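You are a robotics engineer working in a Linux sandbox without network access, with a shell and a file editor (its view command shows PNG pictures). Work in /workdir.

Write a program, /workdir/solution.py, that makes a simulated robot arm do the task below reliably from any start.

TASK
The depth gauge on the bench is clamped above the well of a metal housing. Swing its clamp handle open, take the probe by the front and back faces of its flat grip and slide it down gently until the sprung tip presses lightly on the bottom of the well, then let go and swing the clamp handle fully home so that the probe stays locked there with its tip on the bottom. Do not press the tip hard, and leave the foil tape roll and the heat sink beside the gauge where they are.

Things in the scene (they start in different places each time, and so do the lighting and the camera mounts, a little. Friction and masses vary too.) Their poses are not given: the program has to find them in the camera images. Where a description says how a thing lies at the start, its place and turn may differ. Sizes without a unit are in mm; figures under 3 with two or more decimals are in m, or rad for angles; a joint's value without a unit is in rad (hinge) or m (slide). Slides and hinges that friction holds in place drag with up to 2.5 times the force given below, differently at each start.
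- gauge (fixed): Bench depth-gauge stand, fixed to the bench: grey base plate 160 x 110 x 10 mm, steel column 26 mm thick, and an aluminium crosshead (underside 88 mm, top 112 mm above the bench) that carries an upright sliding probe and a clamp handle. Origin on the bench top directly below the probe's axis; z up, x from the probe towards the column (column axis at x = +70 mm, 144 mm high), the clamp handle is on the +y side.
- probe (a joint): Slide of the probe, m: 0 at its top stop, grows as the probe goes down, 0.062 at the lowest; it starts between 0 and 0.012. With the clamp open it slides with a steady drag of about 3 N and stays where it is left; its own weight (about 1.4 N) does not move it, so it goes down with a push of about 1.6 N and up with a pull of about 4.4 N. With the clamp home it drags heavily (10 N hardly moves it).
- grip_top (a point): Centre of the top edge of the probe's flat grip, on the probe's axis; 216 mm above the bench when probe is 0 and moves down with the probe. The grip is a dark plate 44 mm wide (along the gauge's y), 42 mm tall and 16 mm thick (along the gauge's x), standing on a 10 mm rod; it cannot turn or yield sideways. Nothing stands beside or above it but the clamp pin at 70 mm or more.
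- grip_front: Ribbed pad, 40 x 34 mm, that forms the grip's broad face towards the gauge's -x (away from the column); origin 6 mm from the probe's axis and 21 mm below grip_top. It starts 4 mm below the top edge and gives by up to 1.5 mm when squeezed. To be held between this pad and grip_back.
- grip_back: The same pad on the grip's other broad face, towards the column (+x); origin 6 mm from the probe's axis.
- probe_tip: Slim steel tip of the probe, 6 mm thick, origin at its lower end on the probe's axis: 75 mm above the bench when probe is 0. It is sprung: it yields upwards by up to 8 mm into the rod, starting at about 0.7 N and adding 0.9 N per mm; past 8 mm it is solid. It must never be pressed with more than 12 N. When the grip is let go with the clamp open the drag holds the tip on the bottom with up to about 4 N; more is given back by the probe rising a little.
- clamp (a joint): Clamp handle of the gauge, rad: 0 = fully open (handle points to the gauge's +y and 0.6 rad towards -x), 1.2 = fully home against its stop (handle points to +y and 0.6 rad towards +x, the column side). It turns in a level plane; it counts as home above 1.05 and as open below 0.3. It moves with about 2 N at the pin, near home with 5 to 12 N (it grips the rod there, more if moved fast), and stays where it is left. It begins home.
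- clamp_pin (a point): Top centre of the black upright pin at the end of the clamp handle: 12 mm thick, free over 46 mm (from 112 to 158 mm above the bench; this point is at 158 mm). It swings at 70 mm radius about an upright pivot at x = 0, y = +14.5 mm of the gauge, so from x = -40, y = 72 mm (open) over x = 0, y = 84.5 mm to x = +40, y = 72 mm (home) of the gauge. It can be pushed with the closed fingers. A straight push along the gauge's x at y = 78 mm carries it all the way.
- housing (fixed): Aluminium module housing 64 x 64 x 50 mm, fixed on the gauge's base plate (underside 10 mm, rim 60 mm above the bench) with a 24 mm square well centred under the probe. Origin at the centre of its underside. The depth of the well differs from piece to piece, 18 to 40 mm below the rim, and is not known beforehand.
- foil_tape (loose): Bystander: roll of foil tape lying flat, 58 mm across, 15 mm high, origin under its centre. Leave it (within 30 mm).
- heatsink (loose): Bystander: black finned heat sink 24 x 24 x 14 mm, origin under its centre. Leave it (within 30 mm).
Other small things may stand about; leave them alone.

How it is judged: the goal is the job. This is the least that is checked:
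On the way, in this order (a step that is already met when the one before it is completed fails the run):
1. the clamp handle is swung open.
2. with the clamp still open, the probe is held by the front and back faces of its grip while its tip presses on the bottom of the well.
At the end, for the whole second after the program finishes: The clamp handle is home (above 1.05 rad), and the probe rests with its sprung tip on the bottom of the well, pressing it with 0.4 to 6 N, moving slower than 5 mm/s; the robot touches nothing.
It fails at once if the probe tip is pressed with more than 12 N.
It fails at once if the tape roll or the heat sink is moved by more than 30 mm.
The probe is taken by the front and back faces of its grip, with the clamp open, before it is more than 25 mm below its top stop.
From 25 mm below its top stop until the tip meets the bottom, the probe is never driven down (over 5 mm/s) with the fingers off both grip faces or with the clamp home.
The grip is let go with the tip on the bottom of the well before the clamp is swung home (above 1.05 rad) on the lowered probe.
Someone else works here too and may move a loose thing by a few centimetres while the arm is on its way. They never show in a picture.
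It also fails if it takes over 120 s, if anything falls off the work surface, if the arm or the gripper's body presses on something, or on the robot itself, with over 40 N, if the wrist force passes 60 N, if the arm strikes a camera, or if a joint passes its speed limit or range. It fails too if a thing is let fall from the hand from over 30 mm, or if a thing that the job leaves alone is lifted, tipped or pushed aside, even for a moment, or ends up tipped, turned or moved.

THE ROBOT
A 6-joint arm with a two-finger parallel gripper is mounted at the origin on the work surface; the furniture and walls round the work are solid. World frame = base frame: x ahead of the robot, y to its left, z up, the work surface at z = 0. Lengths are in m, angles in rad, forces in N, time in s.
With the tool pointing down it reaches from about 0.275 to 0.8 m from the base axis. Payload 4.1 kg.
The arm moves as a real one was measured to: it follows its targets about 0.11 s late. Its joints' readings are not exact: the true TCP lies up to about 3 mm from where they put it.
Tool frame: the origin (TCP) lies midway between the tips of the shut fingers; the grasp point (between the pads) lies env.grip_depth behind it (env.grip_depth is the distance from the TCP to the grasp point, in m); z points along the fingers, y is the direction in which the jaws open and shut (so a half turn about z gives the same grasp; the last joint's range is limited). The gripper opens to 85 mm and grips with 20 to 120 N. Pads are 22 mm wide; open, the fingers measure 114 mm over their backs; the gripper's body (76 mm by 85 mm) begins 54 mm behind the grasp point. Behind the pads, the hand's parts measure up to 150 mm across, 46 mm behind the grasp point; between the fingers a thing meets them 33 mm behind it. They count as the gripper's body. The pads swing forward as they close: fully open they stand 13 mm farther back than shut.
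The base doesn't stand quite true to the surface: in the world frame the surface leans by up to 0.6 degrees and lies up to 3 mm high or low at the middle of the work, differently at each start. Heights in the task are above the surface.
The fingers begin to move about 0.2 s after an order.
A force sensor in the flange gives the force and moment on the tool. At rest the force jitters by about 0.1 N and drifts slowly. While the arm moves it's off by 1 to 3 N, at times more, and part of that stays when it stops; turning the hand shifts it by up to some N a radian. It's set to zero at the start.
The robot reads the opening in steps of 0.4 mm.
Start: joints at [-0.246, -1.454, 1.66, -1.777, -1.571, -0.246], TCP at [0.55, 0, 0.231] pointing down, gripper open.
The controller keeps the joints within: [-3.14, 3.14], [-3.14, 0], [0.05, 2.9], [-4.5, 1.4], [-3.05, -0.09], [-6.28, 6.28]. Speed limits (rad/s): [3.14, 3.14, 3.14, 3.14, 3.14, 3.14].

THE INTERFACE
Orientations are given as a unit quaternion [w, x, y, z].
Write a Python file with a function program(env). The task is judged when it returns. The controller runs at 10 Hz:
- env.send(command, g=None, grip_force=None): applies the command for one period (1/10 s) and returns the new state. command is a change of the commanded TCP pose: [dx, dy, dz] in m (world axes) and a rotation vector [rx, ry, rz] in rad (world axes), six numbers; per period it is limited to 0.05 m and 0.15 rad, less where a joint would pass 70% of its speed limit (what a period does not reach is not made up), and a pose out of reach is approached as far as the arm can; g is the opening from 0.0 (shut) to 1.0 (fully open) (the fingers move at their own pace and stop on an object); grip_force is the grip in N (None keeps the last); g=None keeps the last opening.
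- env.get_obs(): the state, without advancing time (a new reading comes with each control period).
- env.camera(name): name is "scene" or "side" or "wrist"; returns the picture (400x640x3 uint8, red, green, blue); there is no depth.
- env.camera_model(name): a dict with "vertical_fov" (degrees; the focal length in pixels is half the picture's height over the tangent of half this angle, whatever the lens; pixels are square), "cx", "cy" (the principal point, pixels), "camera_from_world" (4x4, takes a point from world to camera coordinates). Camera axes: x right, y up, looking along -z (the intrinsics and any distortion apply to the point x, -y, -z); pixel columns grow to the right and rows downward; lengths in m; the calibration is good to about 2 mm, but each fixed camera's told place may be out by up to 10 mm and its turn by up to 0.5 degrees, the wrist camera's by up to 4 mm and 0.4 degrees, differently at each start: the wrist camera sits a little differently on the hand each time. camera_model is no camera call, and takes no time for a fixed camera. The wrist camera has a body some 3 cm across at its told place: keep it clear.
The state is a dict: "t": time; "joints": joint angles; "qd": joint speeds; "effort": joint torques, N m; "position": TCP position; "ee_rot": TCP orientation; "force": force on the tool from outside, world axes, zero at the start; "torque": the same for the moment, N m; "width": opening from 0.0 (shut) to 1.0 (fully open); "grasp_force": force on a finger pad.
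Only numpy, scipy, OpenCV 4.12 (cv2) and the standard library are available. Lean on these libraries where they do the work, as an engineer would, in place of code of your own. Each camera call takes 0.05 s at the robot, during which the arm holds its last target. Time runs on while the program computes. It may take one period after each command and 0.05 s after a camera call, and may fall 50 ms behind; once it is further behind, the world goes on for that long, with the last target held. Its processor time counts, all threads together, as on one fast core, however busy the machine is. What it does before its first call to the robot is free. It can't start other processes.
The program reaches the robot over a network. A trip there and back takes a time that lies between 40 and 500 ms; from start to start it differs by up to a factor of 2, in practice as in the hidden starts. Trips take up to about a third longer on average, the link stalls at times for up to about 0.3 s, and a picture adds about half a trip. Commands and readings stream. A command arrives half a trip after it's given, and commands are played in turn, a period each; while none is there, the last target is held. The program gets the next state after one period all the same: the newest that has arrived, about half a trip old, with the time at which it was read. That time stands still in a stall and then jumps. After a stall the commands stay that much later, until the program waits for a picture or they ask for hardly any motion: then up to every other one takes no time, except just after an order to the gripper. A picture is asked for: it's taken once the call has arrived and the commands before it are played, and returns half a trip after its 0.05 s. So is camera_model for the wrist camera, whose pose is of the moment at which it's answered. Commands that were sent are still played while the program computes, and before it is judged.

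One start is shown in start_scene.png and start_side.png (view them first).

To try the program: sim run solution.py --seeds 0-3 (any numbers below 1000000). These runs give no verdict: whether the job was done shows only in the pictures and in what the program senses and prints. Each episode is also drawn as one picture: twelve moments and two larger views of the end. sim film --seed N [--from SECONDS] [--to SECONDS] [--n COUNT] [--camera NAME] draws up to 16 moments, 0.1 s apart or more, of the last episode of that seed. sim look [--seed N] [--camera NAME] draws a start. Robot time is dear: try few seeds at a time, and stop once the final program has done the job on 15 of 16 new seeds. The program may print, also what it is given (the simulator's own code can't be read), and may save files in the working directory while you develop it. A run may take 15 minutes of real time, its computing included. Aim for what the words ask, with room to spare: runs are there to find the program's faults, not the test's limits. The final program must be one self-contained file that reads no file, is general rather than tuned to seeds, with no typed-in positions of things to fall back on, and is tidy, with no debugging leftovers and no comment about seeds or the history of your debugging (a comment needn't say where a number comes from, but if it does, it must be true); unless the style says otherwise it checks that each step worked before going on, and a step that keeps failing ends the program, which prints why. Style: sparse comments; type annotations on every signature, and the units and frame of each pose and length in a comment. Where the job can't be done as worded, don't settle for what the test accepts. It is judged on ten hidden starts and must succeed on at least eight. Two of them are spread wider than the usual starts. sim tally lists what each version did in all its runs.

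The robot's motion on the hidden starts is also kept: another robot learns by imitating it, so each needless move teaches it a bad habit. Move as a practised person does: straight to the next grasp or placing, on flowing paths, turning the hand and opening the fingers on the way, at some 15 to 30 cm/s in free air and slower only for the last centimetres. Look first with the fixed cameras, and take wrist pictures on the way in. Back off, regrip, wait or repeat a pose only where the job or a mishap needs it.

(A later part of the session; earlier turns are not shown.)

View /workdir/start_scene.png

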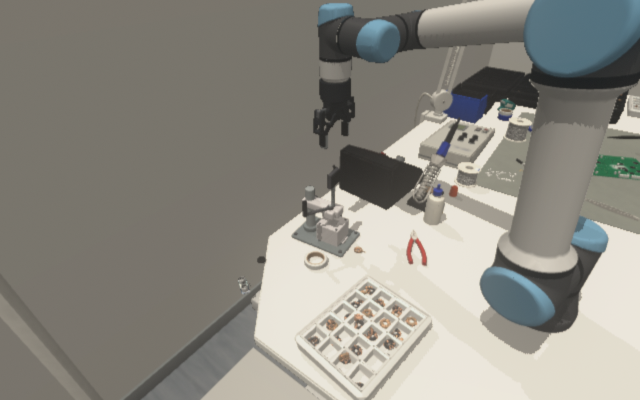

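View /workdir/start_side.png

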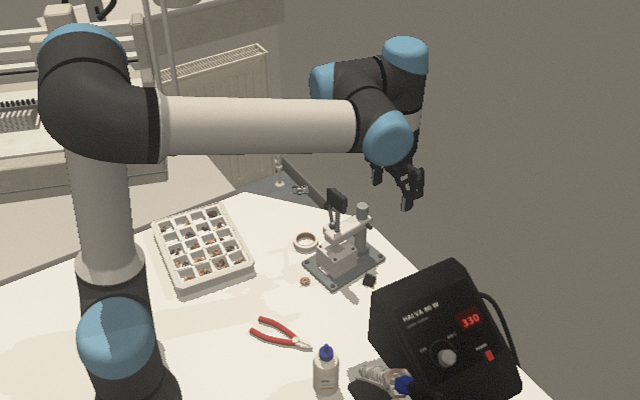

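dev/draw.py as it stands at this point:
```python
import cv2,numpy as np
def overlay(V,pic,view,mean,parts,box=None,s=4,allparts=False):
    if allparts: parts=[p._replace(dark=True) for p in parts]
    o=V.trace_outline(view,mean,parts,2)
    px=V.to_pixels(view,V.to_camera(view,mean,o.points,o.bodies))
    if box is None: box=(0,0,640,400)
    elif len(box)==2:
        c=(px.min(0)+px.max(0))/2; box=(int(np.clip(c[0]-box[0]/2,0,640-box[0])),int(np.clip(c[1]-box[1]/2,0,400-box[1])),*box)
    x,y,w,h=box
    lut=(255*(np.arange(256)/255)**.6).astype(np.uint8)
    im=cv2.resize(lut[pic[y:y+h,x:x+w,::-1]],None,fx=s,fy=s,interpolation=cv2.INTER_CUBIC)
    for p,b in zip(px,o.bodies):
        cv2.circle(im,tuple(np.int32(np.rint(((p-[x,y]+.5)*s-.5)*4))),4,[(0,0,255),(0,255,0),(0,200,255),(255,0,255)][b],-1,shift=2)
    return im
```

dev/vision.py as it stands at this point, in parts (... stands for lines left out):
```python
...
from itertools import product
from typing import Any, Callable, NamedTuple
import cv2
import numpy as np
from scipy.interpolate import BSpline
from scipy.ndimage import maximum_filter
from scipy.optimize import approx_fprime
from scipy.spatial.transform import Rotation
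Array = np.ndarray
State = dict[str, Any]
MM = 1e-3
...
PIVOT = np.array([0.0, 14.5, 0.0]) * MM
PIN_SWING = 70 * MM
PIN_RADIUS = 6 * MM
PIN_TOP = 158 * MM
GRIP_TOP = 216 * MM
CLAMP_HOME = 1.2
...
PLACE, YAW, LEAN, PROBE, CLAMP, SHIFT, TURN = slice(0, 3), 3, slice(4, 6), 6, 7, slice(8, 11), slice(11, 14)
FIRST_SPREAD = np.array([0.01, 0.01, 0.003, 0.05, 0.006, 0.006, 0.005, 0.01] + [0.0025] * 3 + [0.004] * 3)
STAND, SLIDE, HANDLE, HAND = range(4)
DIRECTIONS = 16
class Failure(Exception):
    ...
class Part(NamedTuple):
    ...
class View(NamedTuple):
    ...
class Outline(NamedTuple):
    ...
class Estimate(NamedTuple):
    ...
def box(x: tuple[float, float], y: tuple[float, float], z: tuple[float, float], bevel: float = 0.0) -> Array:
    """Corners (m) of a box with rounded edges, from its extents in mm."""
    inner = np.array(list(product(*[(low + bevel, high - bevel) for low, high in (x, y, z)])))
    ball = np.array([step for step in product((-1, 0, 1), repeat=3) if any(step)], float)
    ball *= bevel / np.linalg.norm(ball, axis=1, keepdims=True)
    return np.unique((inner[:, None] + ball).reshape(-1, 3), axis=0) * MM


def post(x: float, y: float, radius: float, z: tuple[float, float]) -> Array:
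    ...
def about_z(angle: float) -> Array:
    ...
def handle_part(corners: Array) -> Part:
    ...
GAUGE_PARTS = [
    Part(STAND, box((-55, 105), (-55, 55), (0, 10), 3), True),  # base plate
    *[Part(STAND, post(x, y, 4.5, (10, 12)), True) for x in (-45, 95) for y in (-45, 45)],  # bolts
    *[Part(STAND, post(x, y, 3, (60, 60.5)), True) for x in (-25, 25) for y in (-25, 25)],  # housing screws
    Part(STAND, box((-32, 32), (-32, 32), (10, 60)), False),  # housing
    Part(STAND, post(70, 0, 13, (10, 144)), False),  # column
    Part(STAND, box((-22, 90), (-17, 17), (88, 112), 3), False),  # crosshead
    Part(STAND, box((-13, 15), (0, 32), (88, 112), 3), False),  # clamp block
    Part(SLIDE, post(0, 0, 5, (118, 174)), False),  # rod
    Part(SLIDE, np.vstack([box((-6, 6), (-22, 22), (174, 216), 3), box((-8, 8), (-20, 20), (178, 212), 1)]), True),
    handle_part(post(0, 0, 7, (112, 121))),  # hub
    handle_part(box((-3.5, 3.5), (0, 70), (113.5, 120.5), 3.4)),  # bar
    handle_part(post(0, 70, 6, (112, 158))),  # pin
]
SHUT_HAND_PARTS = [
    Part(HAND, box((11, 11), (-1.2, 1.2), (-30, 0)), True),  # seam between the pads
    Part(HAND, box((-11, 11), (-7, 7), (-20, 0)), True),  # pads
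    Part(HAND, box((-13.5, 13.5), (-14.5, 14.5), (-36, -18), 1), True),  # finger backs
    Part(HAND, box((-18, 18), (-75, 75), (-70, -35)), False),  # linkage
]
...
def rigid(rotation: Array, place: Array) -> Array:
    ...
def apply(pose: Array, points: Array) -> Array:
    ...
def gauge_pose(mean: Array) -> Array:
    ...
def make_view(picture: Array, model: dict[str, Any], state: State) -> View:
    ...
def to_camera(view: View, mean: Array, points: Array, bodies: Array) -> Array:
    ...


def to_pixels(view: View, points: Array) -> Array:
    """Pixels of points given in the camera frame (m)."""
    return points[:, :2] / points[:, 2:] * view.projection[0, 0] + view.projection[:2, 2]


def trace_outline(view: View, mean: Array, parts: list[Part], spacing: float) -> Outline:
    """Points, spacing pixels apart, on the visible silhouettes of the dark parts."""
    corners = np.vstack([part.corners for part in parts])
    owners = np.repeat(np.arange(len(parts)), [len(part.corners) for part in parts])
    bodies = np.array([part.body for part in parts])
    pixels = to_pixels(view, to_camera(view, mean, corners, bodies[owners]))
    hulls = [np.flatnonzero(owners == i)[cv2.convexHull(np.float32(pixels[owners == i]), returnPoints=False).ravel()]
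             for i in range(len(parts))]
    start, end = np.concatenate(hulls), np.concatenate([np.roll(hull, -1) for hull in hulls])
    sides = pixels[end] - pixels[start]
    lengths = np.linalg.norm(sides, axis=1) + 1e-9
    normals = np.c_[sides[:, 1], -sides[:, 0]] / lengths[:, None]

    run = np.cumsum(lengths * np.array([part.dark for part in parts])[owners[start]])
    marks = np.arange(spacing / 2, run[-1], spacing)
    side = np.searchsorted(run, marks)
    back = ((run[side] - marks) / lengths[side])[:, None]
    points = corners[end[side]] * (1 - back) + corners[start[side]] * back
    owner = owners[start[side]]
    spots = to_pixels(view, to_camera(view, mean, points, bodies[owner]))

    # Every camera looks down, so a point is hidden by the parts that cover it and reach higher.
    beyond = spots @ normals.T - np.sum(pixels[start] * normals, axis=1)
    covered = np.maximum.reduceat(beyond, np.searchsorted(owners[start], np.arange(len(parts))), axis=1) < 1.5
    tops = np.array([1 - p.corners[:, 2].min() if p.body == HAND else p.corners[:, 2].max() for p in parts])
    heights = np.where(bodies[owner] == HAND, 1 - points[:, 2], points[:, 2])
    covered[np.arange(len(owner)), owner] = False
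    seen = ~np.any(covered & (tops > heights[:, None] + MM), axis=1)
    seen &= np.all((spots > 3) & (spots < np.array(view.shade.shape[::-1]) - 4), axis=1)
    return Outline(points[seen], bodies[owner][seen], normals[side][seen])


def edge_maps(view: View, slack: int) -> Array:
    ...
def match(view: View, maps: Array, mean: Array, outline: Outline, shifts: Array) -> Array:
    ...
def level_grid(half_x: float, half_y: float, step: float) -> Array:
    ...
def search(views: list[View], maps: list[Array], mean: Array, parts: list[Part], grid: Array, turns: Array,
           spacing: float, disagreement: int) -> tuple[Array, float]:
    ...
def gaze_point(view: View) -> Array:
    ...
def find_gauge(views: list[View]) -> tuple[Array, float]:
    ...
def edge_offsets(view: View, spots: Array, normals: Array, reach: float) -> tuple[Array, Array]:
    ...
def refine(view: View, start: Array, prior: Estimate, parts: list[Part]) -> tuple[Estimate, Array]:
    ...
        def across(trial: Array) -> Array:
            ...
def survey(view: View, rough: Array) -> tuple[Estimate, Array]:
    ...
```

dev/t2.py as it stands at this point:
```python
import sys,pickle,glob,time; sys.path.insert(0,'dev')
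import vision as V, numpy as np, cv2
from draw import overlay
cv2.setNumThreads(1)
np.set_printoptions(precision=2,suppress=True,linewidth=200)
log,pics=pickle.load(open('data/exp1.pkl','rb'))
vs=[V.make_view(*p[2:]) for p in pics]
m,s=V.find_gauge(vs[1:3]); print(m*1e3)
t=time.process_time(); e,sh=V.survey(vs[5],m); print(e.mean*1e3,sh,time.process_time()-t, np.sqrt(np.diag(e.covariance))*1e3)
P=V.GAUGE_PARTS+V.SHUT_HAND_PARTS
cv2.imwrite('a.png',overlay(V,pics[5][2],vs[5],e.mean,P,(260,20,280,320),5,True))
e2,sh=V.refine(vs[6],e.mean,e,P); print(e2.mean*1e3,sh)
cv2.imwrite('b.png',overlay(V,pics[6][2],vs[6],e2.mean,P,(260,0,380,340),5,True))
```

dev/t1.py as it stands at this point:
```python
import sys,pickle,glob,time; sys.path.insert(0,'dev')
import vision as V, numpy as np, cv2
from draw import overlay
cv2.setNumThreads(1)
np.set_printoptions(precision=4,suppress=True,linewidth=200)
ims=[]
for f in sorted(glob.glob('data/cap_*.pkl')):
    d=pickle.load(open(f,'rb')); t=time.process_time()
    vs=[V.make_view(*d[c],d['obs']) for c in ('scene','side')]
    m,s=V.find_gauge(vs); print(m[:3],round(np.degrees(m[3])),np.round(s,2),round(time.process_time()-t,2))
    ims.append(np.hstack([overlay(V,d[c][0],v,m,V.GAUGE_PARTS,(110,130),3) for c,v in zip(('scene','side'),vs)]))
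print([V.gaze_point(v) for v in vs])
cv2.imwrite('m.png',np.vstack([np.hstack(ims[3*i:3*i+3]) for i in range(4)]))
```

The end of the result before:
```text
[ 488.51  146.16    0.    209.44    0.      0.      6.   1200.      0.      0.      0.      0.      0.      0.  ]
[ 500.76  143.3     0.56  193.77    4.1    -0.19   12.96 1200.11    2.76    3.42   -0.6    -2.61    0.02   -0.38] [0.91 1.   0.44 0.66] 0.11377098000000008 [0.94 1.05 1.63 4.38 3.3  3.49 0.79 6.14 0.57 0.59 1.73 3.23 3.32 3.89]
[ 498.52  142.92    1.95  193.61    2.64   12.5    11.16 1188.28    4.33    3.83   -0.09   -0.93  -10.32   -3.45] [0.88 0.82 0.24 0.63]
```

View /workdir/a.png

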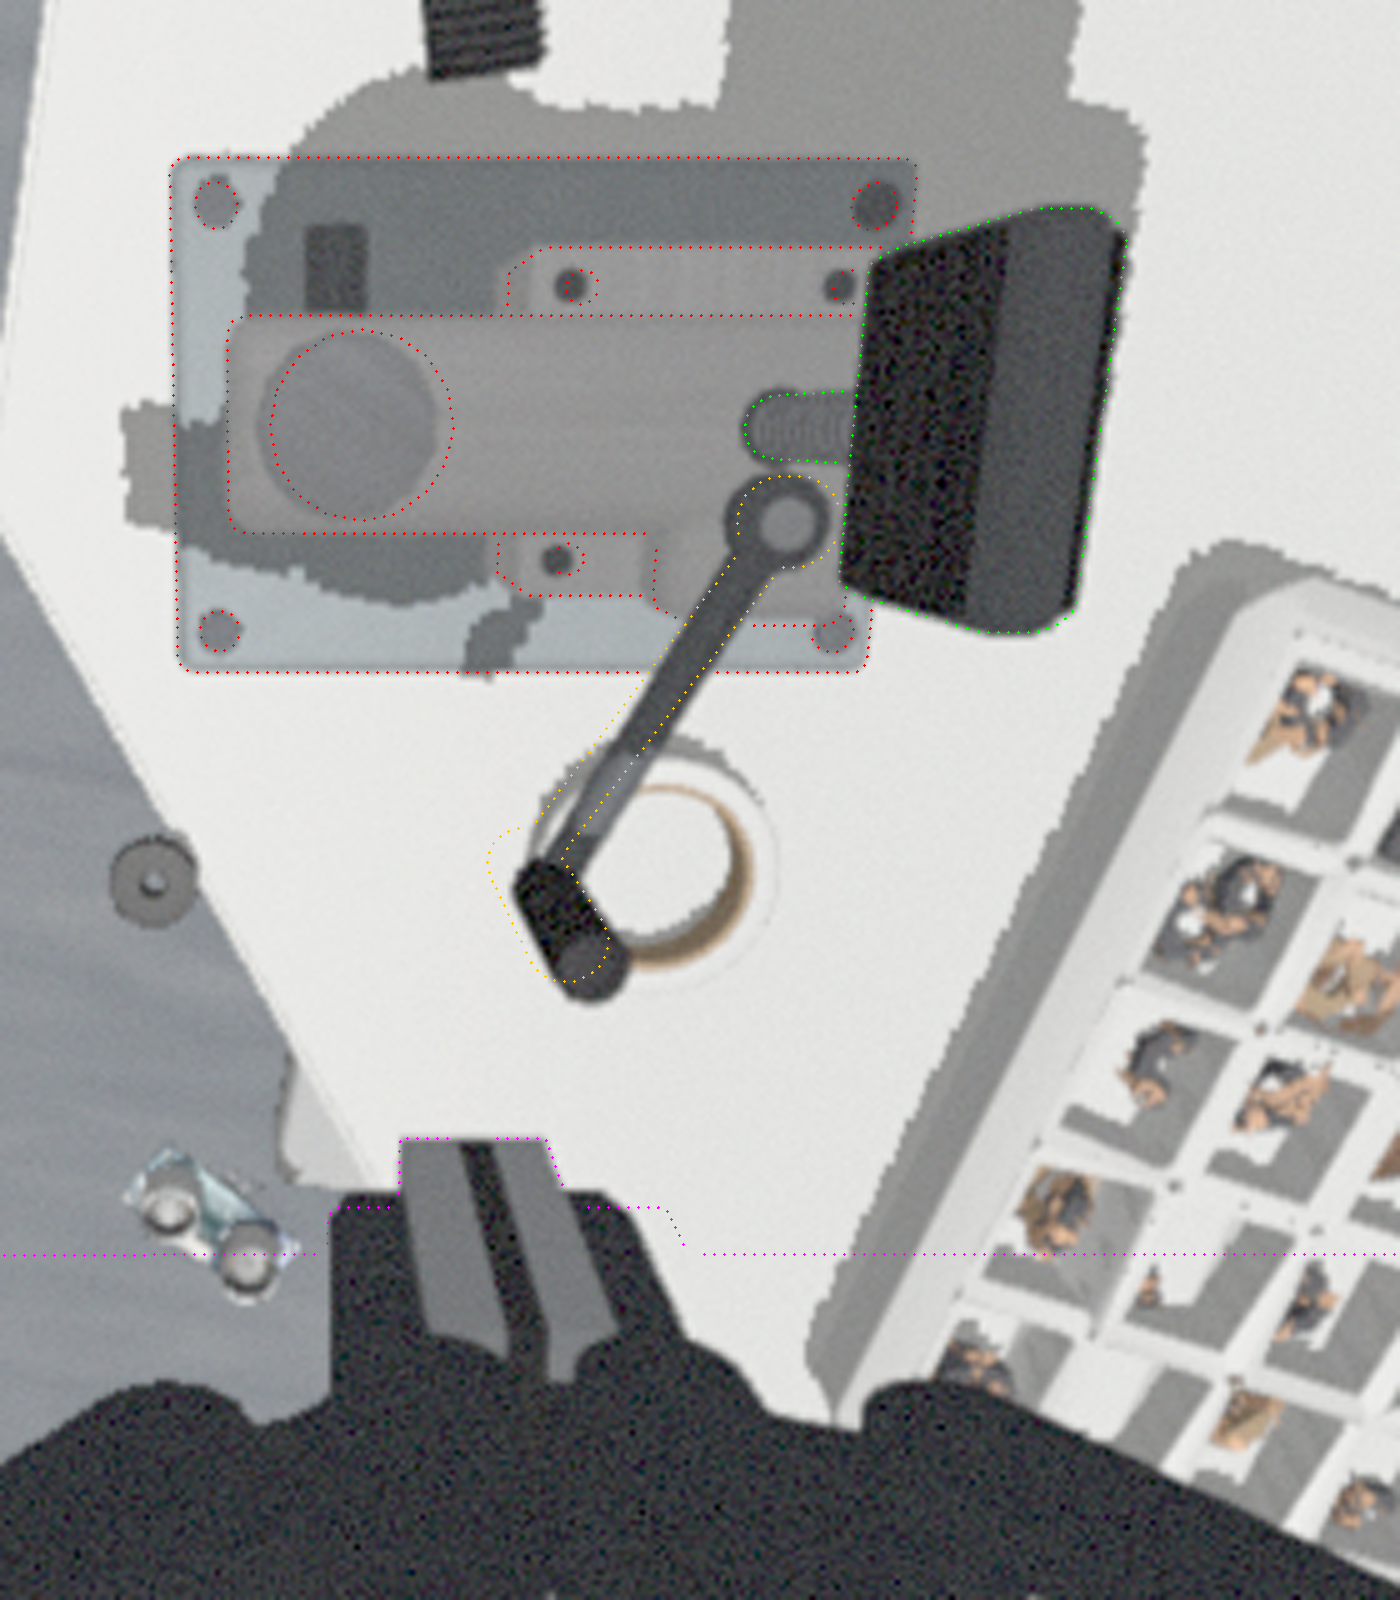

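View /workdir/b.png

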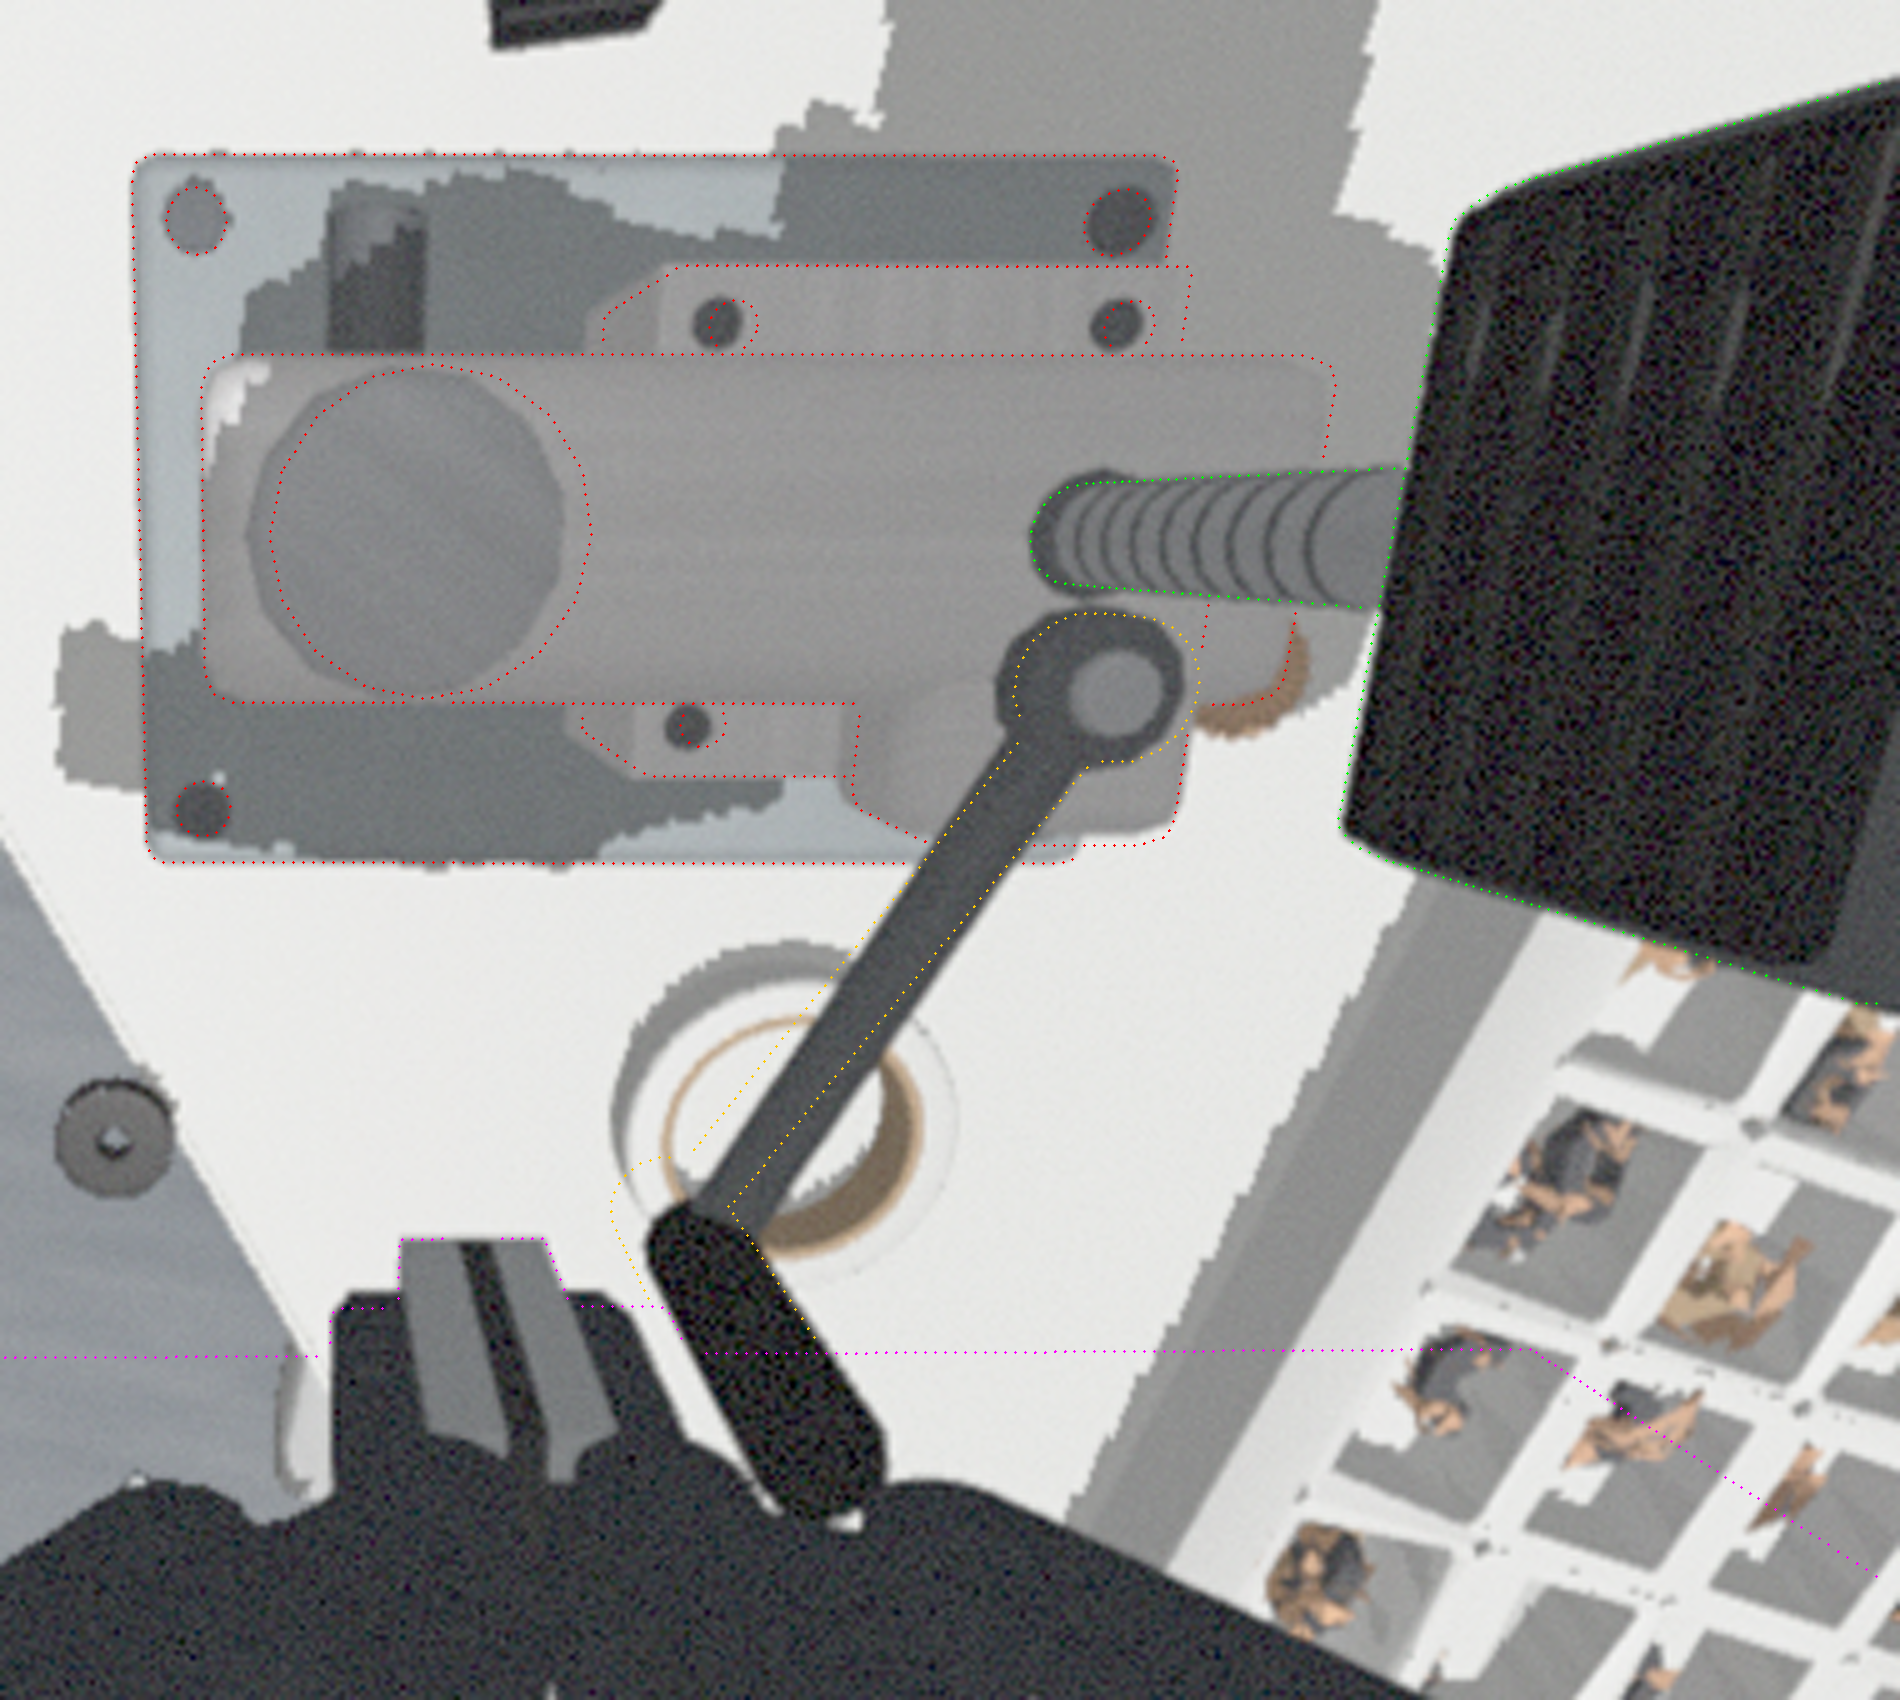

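```bash
cd /workdir; cat > dev/geo.py <<'E'
import sys,pickle,glob,time,inspect; sys.path.insert(0,'dev')
import vision as V, numpy as np, cv2
from vision import *
from draw import overlay
np.set_printoptions(precision=2,suppress=True,linewidth=220)
src=inspect.getsource(V.trace_outline).replace('def trace_outline','def tr').replace('return Outline(points[seen], bodies[owner][seen], normals[side][seen])','return start[side][seen],end[side][seen],back[seen],bodies[owner][seen],normals[side][seen]')
exec(src)
exec(inspect.getsource(V.box).replace('np.unique((inner[:, None] + ball).reshape(-1, 3), axis=0)','(inner[:, None] + ball).reshape(-1, 3)'))
g0=dict(pcx=22.5,pb=3,bx=70,by=45,br=4.5,bz=12,sx=25,sr=3,hr=7,hz0=112,hz1=121,barr=3.5,bz0=117,bz1=120,pz0=118,pr=6,pb2=1.5,gb=3,gx=6,gpb=1,seam=1.2,pad=7,fx=13.5,fy=13.5,fz=-16,swing=70,pintop=158,px=80,py=55)
sig=dict(swing=.02,pintop=.02,px=.1,py=.1)
keys=list(g0)
def ball(c,r): return box((c[0]-r-.01,c[0]+r+.01),(c[1]-r-.01,c[1]+r+.01),(c[2]-r-.01,c[2]+r+.01),r)
def parts(v,hand):
    g=type('G',(),dict(zip(keys,v)))
    P=[Part(STAND, box((g.pcx-g.px,g.pcx+g.px), (-g.py, g.py), (0, 10), g.pb), True),
    *[Part(STAND, post(g.pcx+x*g.bx, y*g.by, g.br, (10, g.bz)), True) for x in (-1, 1) for y in (-1, 1)],
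    *[Part(STAND, post(x*g.sx, y*g.sx, g.sr, (60, 60.5)), True) for x in (-1, 1) for y in (-1,1)],
    Part(STAND, box((-32, 32), (-32, 32), (10, 60)), False),
    Part(STAND, post(70, 0, 13, (112, 144)), True),Part(STAND, post(70, 0, 13, (10, 88)), False),
    Part(STAND, box((-18, 88), (-17, 17), (88, 112), 3), False),
    Part(STAND, box((-14, 14), (0, 31), (88, 112), 3), False),
    Part(SLIDE, post(0, 0, 5, (124, 174)), True),
    Part(SLIDE, np.vstack([box((-g.gx, g.gx), (-22, 22), (174, 216), g.gb), box((-8, 8), (-20, 20), (178, 212), g.gpb)]), True),
    handle_part(post(0, 0, g.hr, (g.hz0, g.hz1))),
    handle_part(np.vstack([ball((0,0,g.bz0),g.barr),ball((0,g.swing,g.bz1),g.barr)])),
    handle_part(np.vstack([post(0, g.swing, g.pr, (g.pz0+g.pb2, g.pintop-g.pb2)),post(0, g.swing, g.pr-g.pb2, (g.pz0, g.pintop))]))]
    if hand: P+=[Part(HAND, box((11, 11.01), (-g.seam, g.seam), (-28, 0)), True),
    Part(HAND, box((-11, 11), (-g.pad, g.pad), (-17, 0)), True),
    Part(HAND, box((-g.fx, g.fx), (-g.fy, g.fy), (-36, g.fz), 1), True),
    Part(HAND, box((-18, 18), (-75, 75), (-70, -42)), False)]
    else: P+=[Part(HAND, box((-14, 14), (s*41, s*59), (-60, -11)), False) for s in (1,-1)]+[Part(HAND, box((-18, 18), (-75, 75), (-90, -48)), False)]
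    return P
log,pics=pickle.load(open('data/exp1.pkl','rb'))
gv=np.array([g0[k] for k in keys],float)
sets=[]  # (mean, [(pic,view,hand)])
vs=[V.make_view(*p[2:]) for p in pics]
m=np.array([498.5,143,.5,194,0,0,9,1180,2.8,3.4,0,0,0,0])/1e3
sets.append([m,[(pics[i][2],vs[i],i>=5) for i in (0,3,4,5,6)]])
for f in sorted(glob.glob('data/cap_*.pkl')):
    d=pickle.load(open(f,'rb')); m,_=V.find_gauge([V.make_view(*d[c],d['obs']) for c in ('scene','side')])
    v=V.make_view(*d['wrist'],d['obs']); P=parts(gv,False)
    m,s=search([v],[edge_maps(v,5)],m,P,level_grid(.03,.03,.002),np.radians(np.arange(-9,10,3)),4,0)
    sets.append([m,[(d['wrist'][0],v,False)]])
pri=[s[0].copy() for s in sets]
for p in pri: p[SHIFT]=0
SP=FIRST_SPREAD.copy(); SP[CLAMP]=.1
ng=len(keys); n=ng+14*len(sets)
for reach in (8,8,6,5,4,3,3,2,2,2,2,2):
    Js=[];rs=[];fs=[]
    C={h:[np.vstack([p.corners for p in parts(gv+1e-3*e,h)]) for e in np.vstack([np.zeros(ng),np.eye(ng)])] for h in (0,1)}
    for k,(m,views) in enumerate(sets):
        for pic,v,h in views:
            a,b,t,bo,no=tr(v,m,parts(gv,h),2)
            pt=lambda c:c[b]*(1-t)+c[a]*t
            ac=lambda m,c:np.sum(to_pixels(v,to_camera(v,m,pt(c),bo))*no,1)
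            c0=C[h][0]; r,fo=edge_offsets(v,to_pixels(v,to_camera(v,m,pt(c0),bo)),no,reach)
            J=np.zeros((len(r),n)); a0=ac(m,c0)
            J[:,:ng]=np.array([(ac(m,c)-a0)/1e-3 for c in C[h][1:]]).T
            J[:,ng+14*k:ng+14*k+14]=approx_fprime(m,lambda x:ac(x,c0),1e-6)
            Js.append(J);rs.append(r);fs.append(fo)
    J=np.vstack(Js);r=np.concatenate(rs);fo=np.concatenate(fs)
    W0=np.concatenate([[1/sig.get(k,3)**2 for k in keys]]+[1/SP**2]*len(sets))
    d0=np.concatenate([np.array([g0[k] for k in keys])-gv]+[p-s[0] for p,s in zip(pri,sets)])
    e=r
    for _ in range(5):
        w=fo/(1+(e/(reach/4))**2)/(reach/2)**2; H=np.diag(W0)+J.T*w@J
        dx=np.linalg.solve(H,J.T*w@r+W0*d0); e=r-J@dx
    gv+=dx[:ng]
    for k,s in enumerate(sets): s[0]=s[0]+dx[ng+14*k:ng+14*k+14]
print(np.median(abs(e[fo])))
sd=np.sqrt(np.diag(np.linalg.inv(H)))
for k,a,b in zip(keys,gv,sd): print(k,round(a,2),round(b,2),end=' | ')
print()
for s in sets: print(s[0]*1e3)
m,views=sets[0]
cv2.imwrite('b.png',overlay(V,views[4][0],views[4][1],m,parts(gv,1),(260,0,380,340),5,True))
cv2.imwrite('a.png',overlay(V,views[0][0],views[0][1],m,parts(gv,0),(0,100,320,250),5,True))
E
python3 dev/geo.py
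```

View /workdir/a.png

View /workdir/b.png

```text
0.17863774085013562
pcx 22.36 0.12 | pb 3.62 0.22 | bx 70.21 0.08 | by 45.1 0.08 | br 4.77 0.06 | bz 12.52 0.42 | sx 25.05 0.07 | sr 2.81 0.07 | hr 7.51 0.12 | hz0 113.58 0.38 | hz1 120.89 0.36 | barr 3.85 0.03 | bz0 116.94 0.22 | bz1 117.66 0.28 | pz0 115.72 0.51 | pr 5.42 0.04 | pb2 -0.27 0.25 | gb 3.2 0.32 | gx 4.27 0.37 | gpb 2.2 0.08 | seam 1.2 3.0 | pad 6.57 0.12 | fx 8.27 0.39 | fy 13.24 0.11 | fz -5.26 0.82 | swing 70.0 0.02 | pintop 158.0 0.02 | px 80.12 0.06 | py 55.1 0.05 | 
[ 500.11  146.27   -2.37  181.67    5.37    2.31    8.95 1103.94    2.17    3.28   -4.69   -0.32   -1.51  -13.04]
[ 483.08   80.06   -1.47   52.63    1.33    0.41    6.   1158.16   -0.1    -0.25    0.99    0.14   -0.51   -0.12]
[ 508.13  135.46   -0.37 -222.26    0.99    6.99    3.63 1167.79   -0.02   -0.05    0.25   -3.05   -0.39   -0.03]
[ 429.27   72.71    0.08  -62.76   -3.63    2.      6.   1138.69   -0.13    0.02   -0.05   -0.92    1.38    0.55]
[ 449.48   21.5    -1.   -157.59    4.27    2.72    6.   1179.57   -0.01   -0.14    0.69   -0.96   -1.82   -0.54]
[ 484.65   76.87    2.27  321.66   -0.13    5.37    6.   1184.08    0.16    0.32   -1.55   -2.82   -0.01   -0.09]
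[ 510.54   17.32   -2.1  -154.38   -6.47   -0.12    6.7  1126.68    0.04   -0.39    1.41    0.44    2.8     0.82]
[ 470.16  152.42    0.96 -459.6     4.92    0.67    1.87 1147.36    0.09    0.11   -0.66   -0.48   -2.21   -0.75]
[ 484.87   68.09   -2.89 -412.      5.87    2.9     8.85 1176.51   -0.05   -0.48    1.95   -0.67   -2.28   -0.73]
[ 509.83   71.63    2.25 -257.75   -0.66   -2.66   12.47 1122.9     0.08    0.42   -1.5     0.76    0.15    0.  ]
[ 441.84   17.7    -1.09  173.51    2.61   -2.85    6.   1200.      0.15   -0.09    0.76    1.49   -0.92   -0.46]
[ 443.41  117.94   -0.28  -11.24   -4.41    2.08    6.   1181.75    0.02    0.02    0.21   -0.91    1.93    0.63]
[ 507.77   78.51   -0.77  527.2    -0.93    8.04   12.56 1159.12   -0.01   -0.15    0.51   -3.42    0.48    0.12]
```

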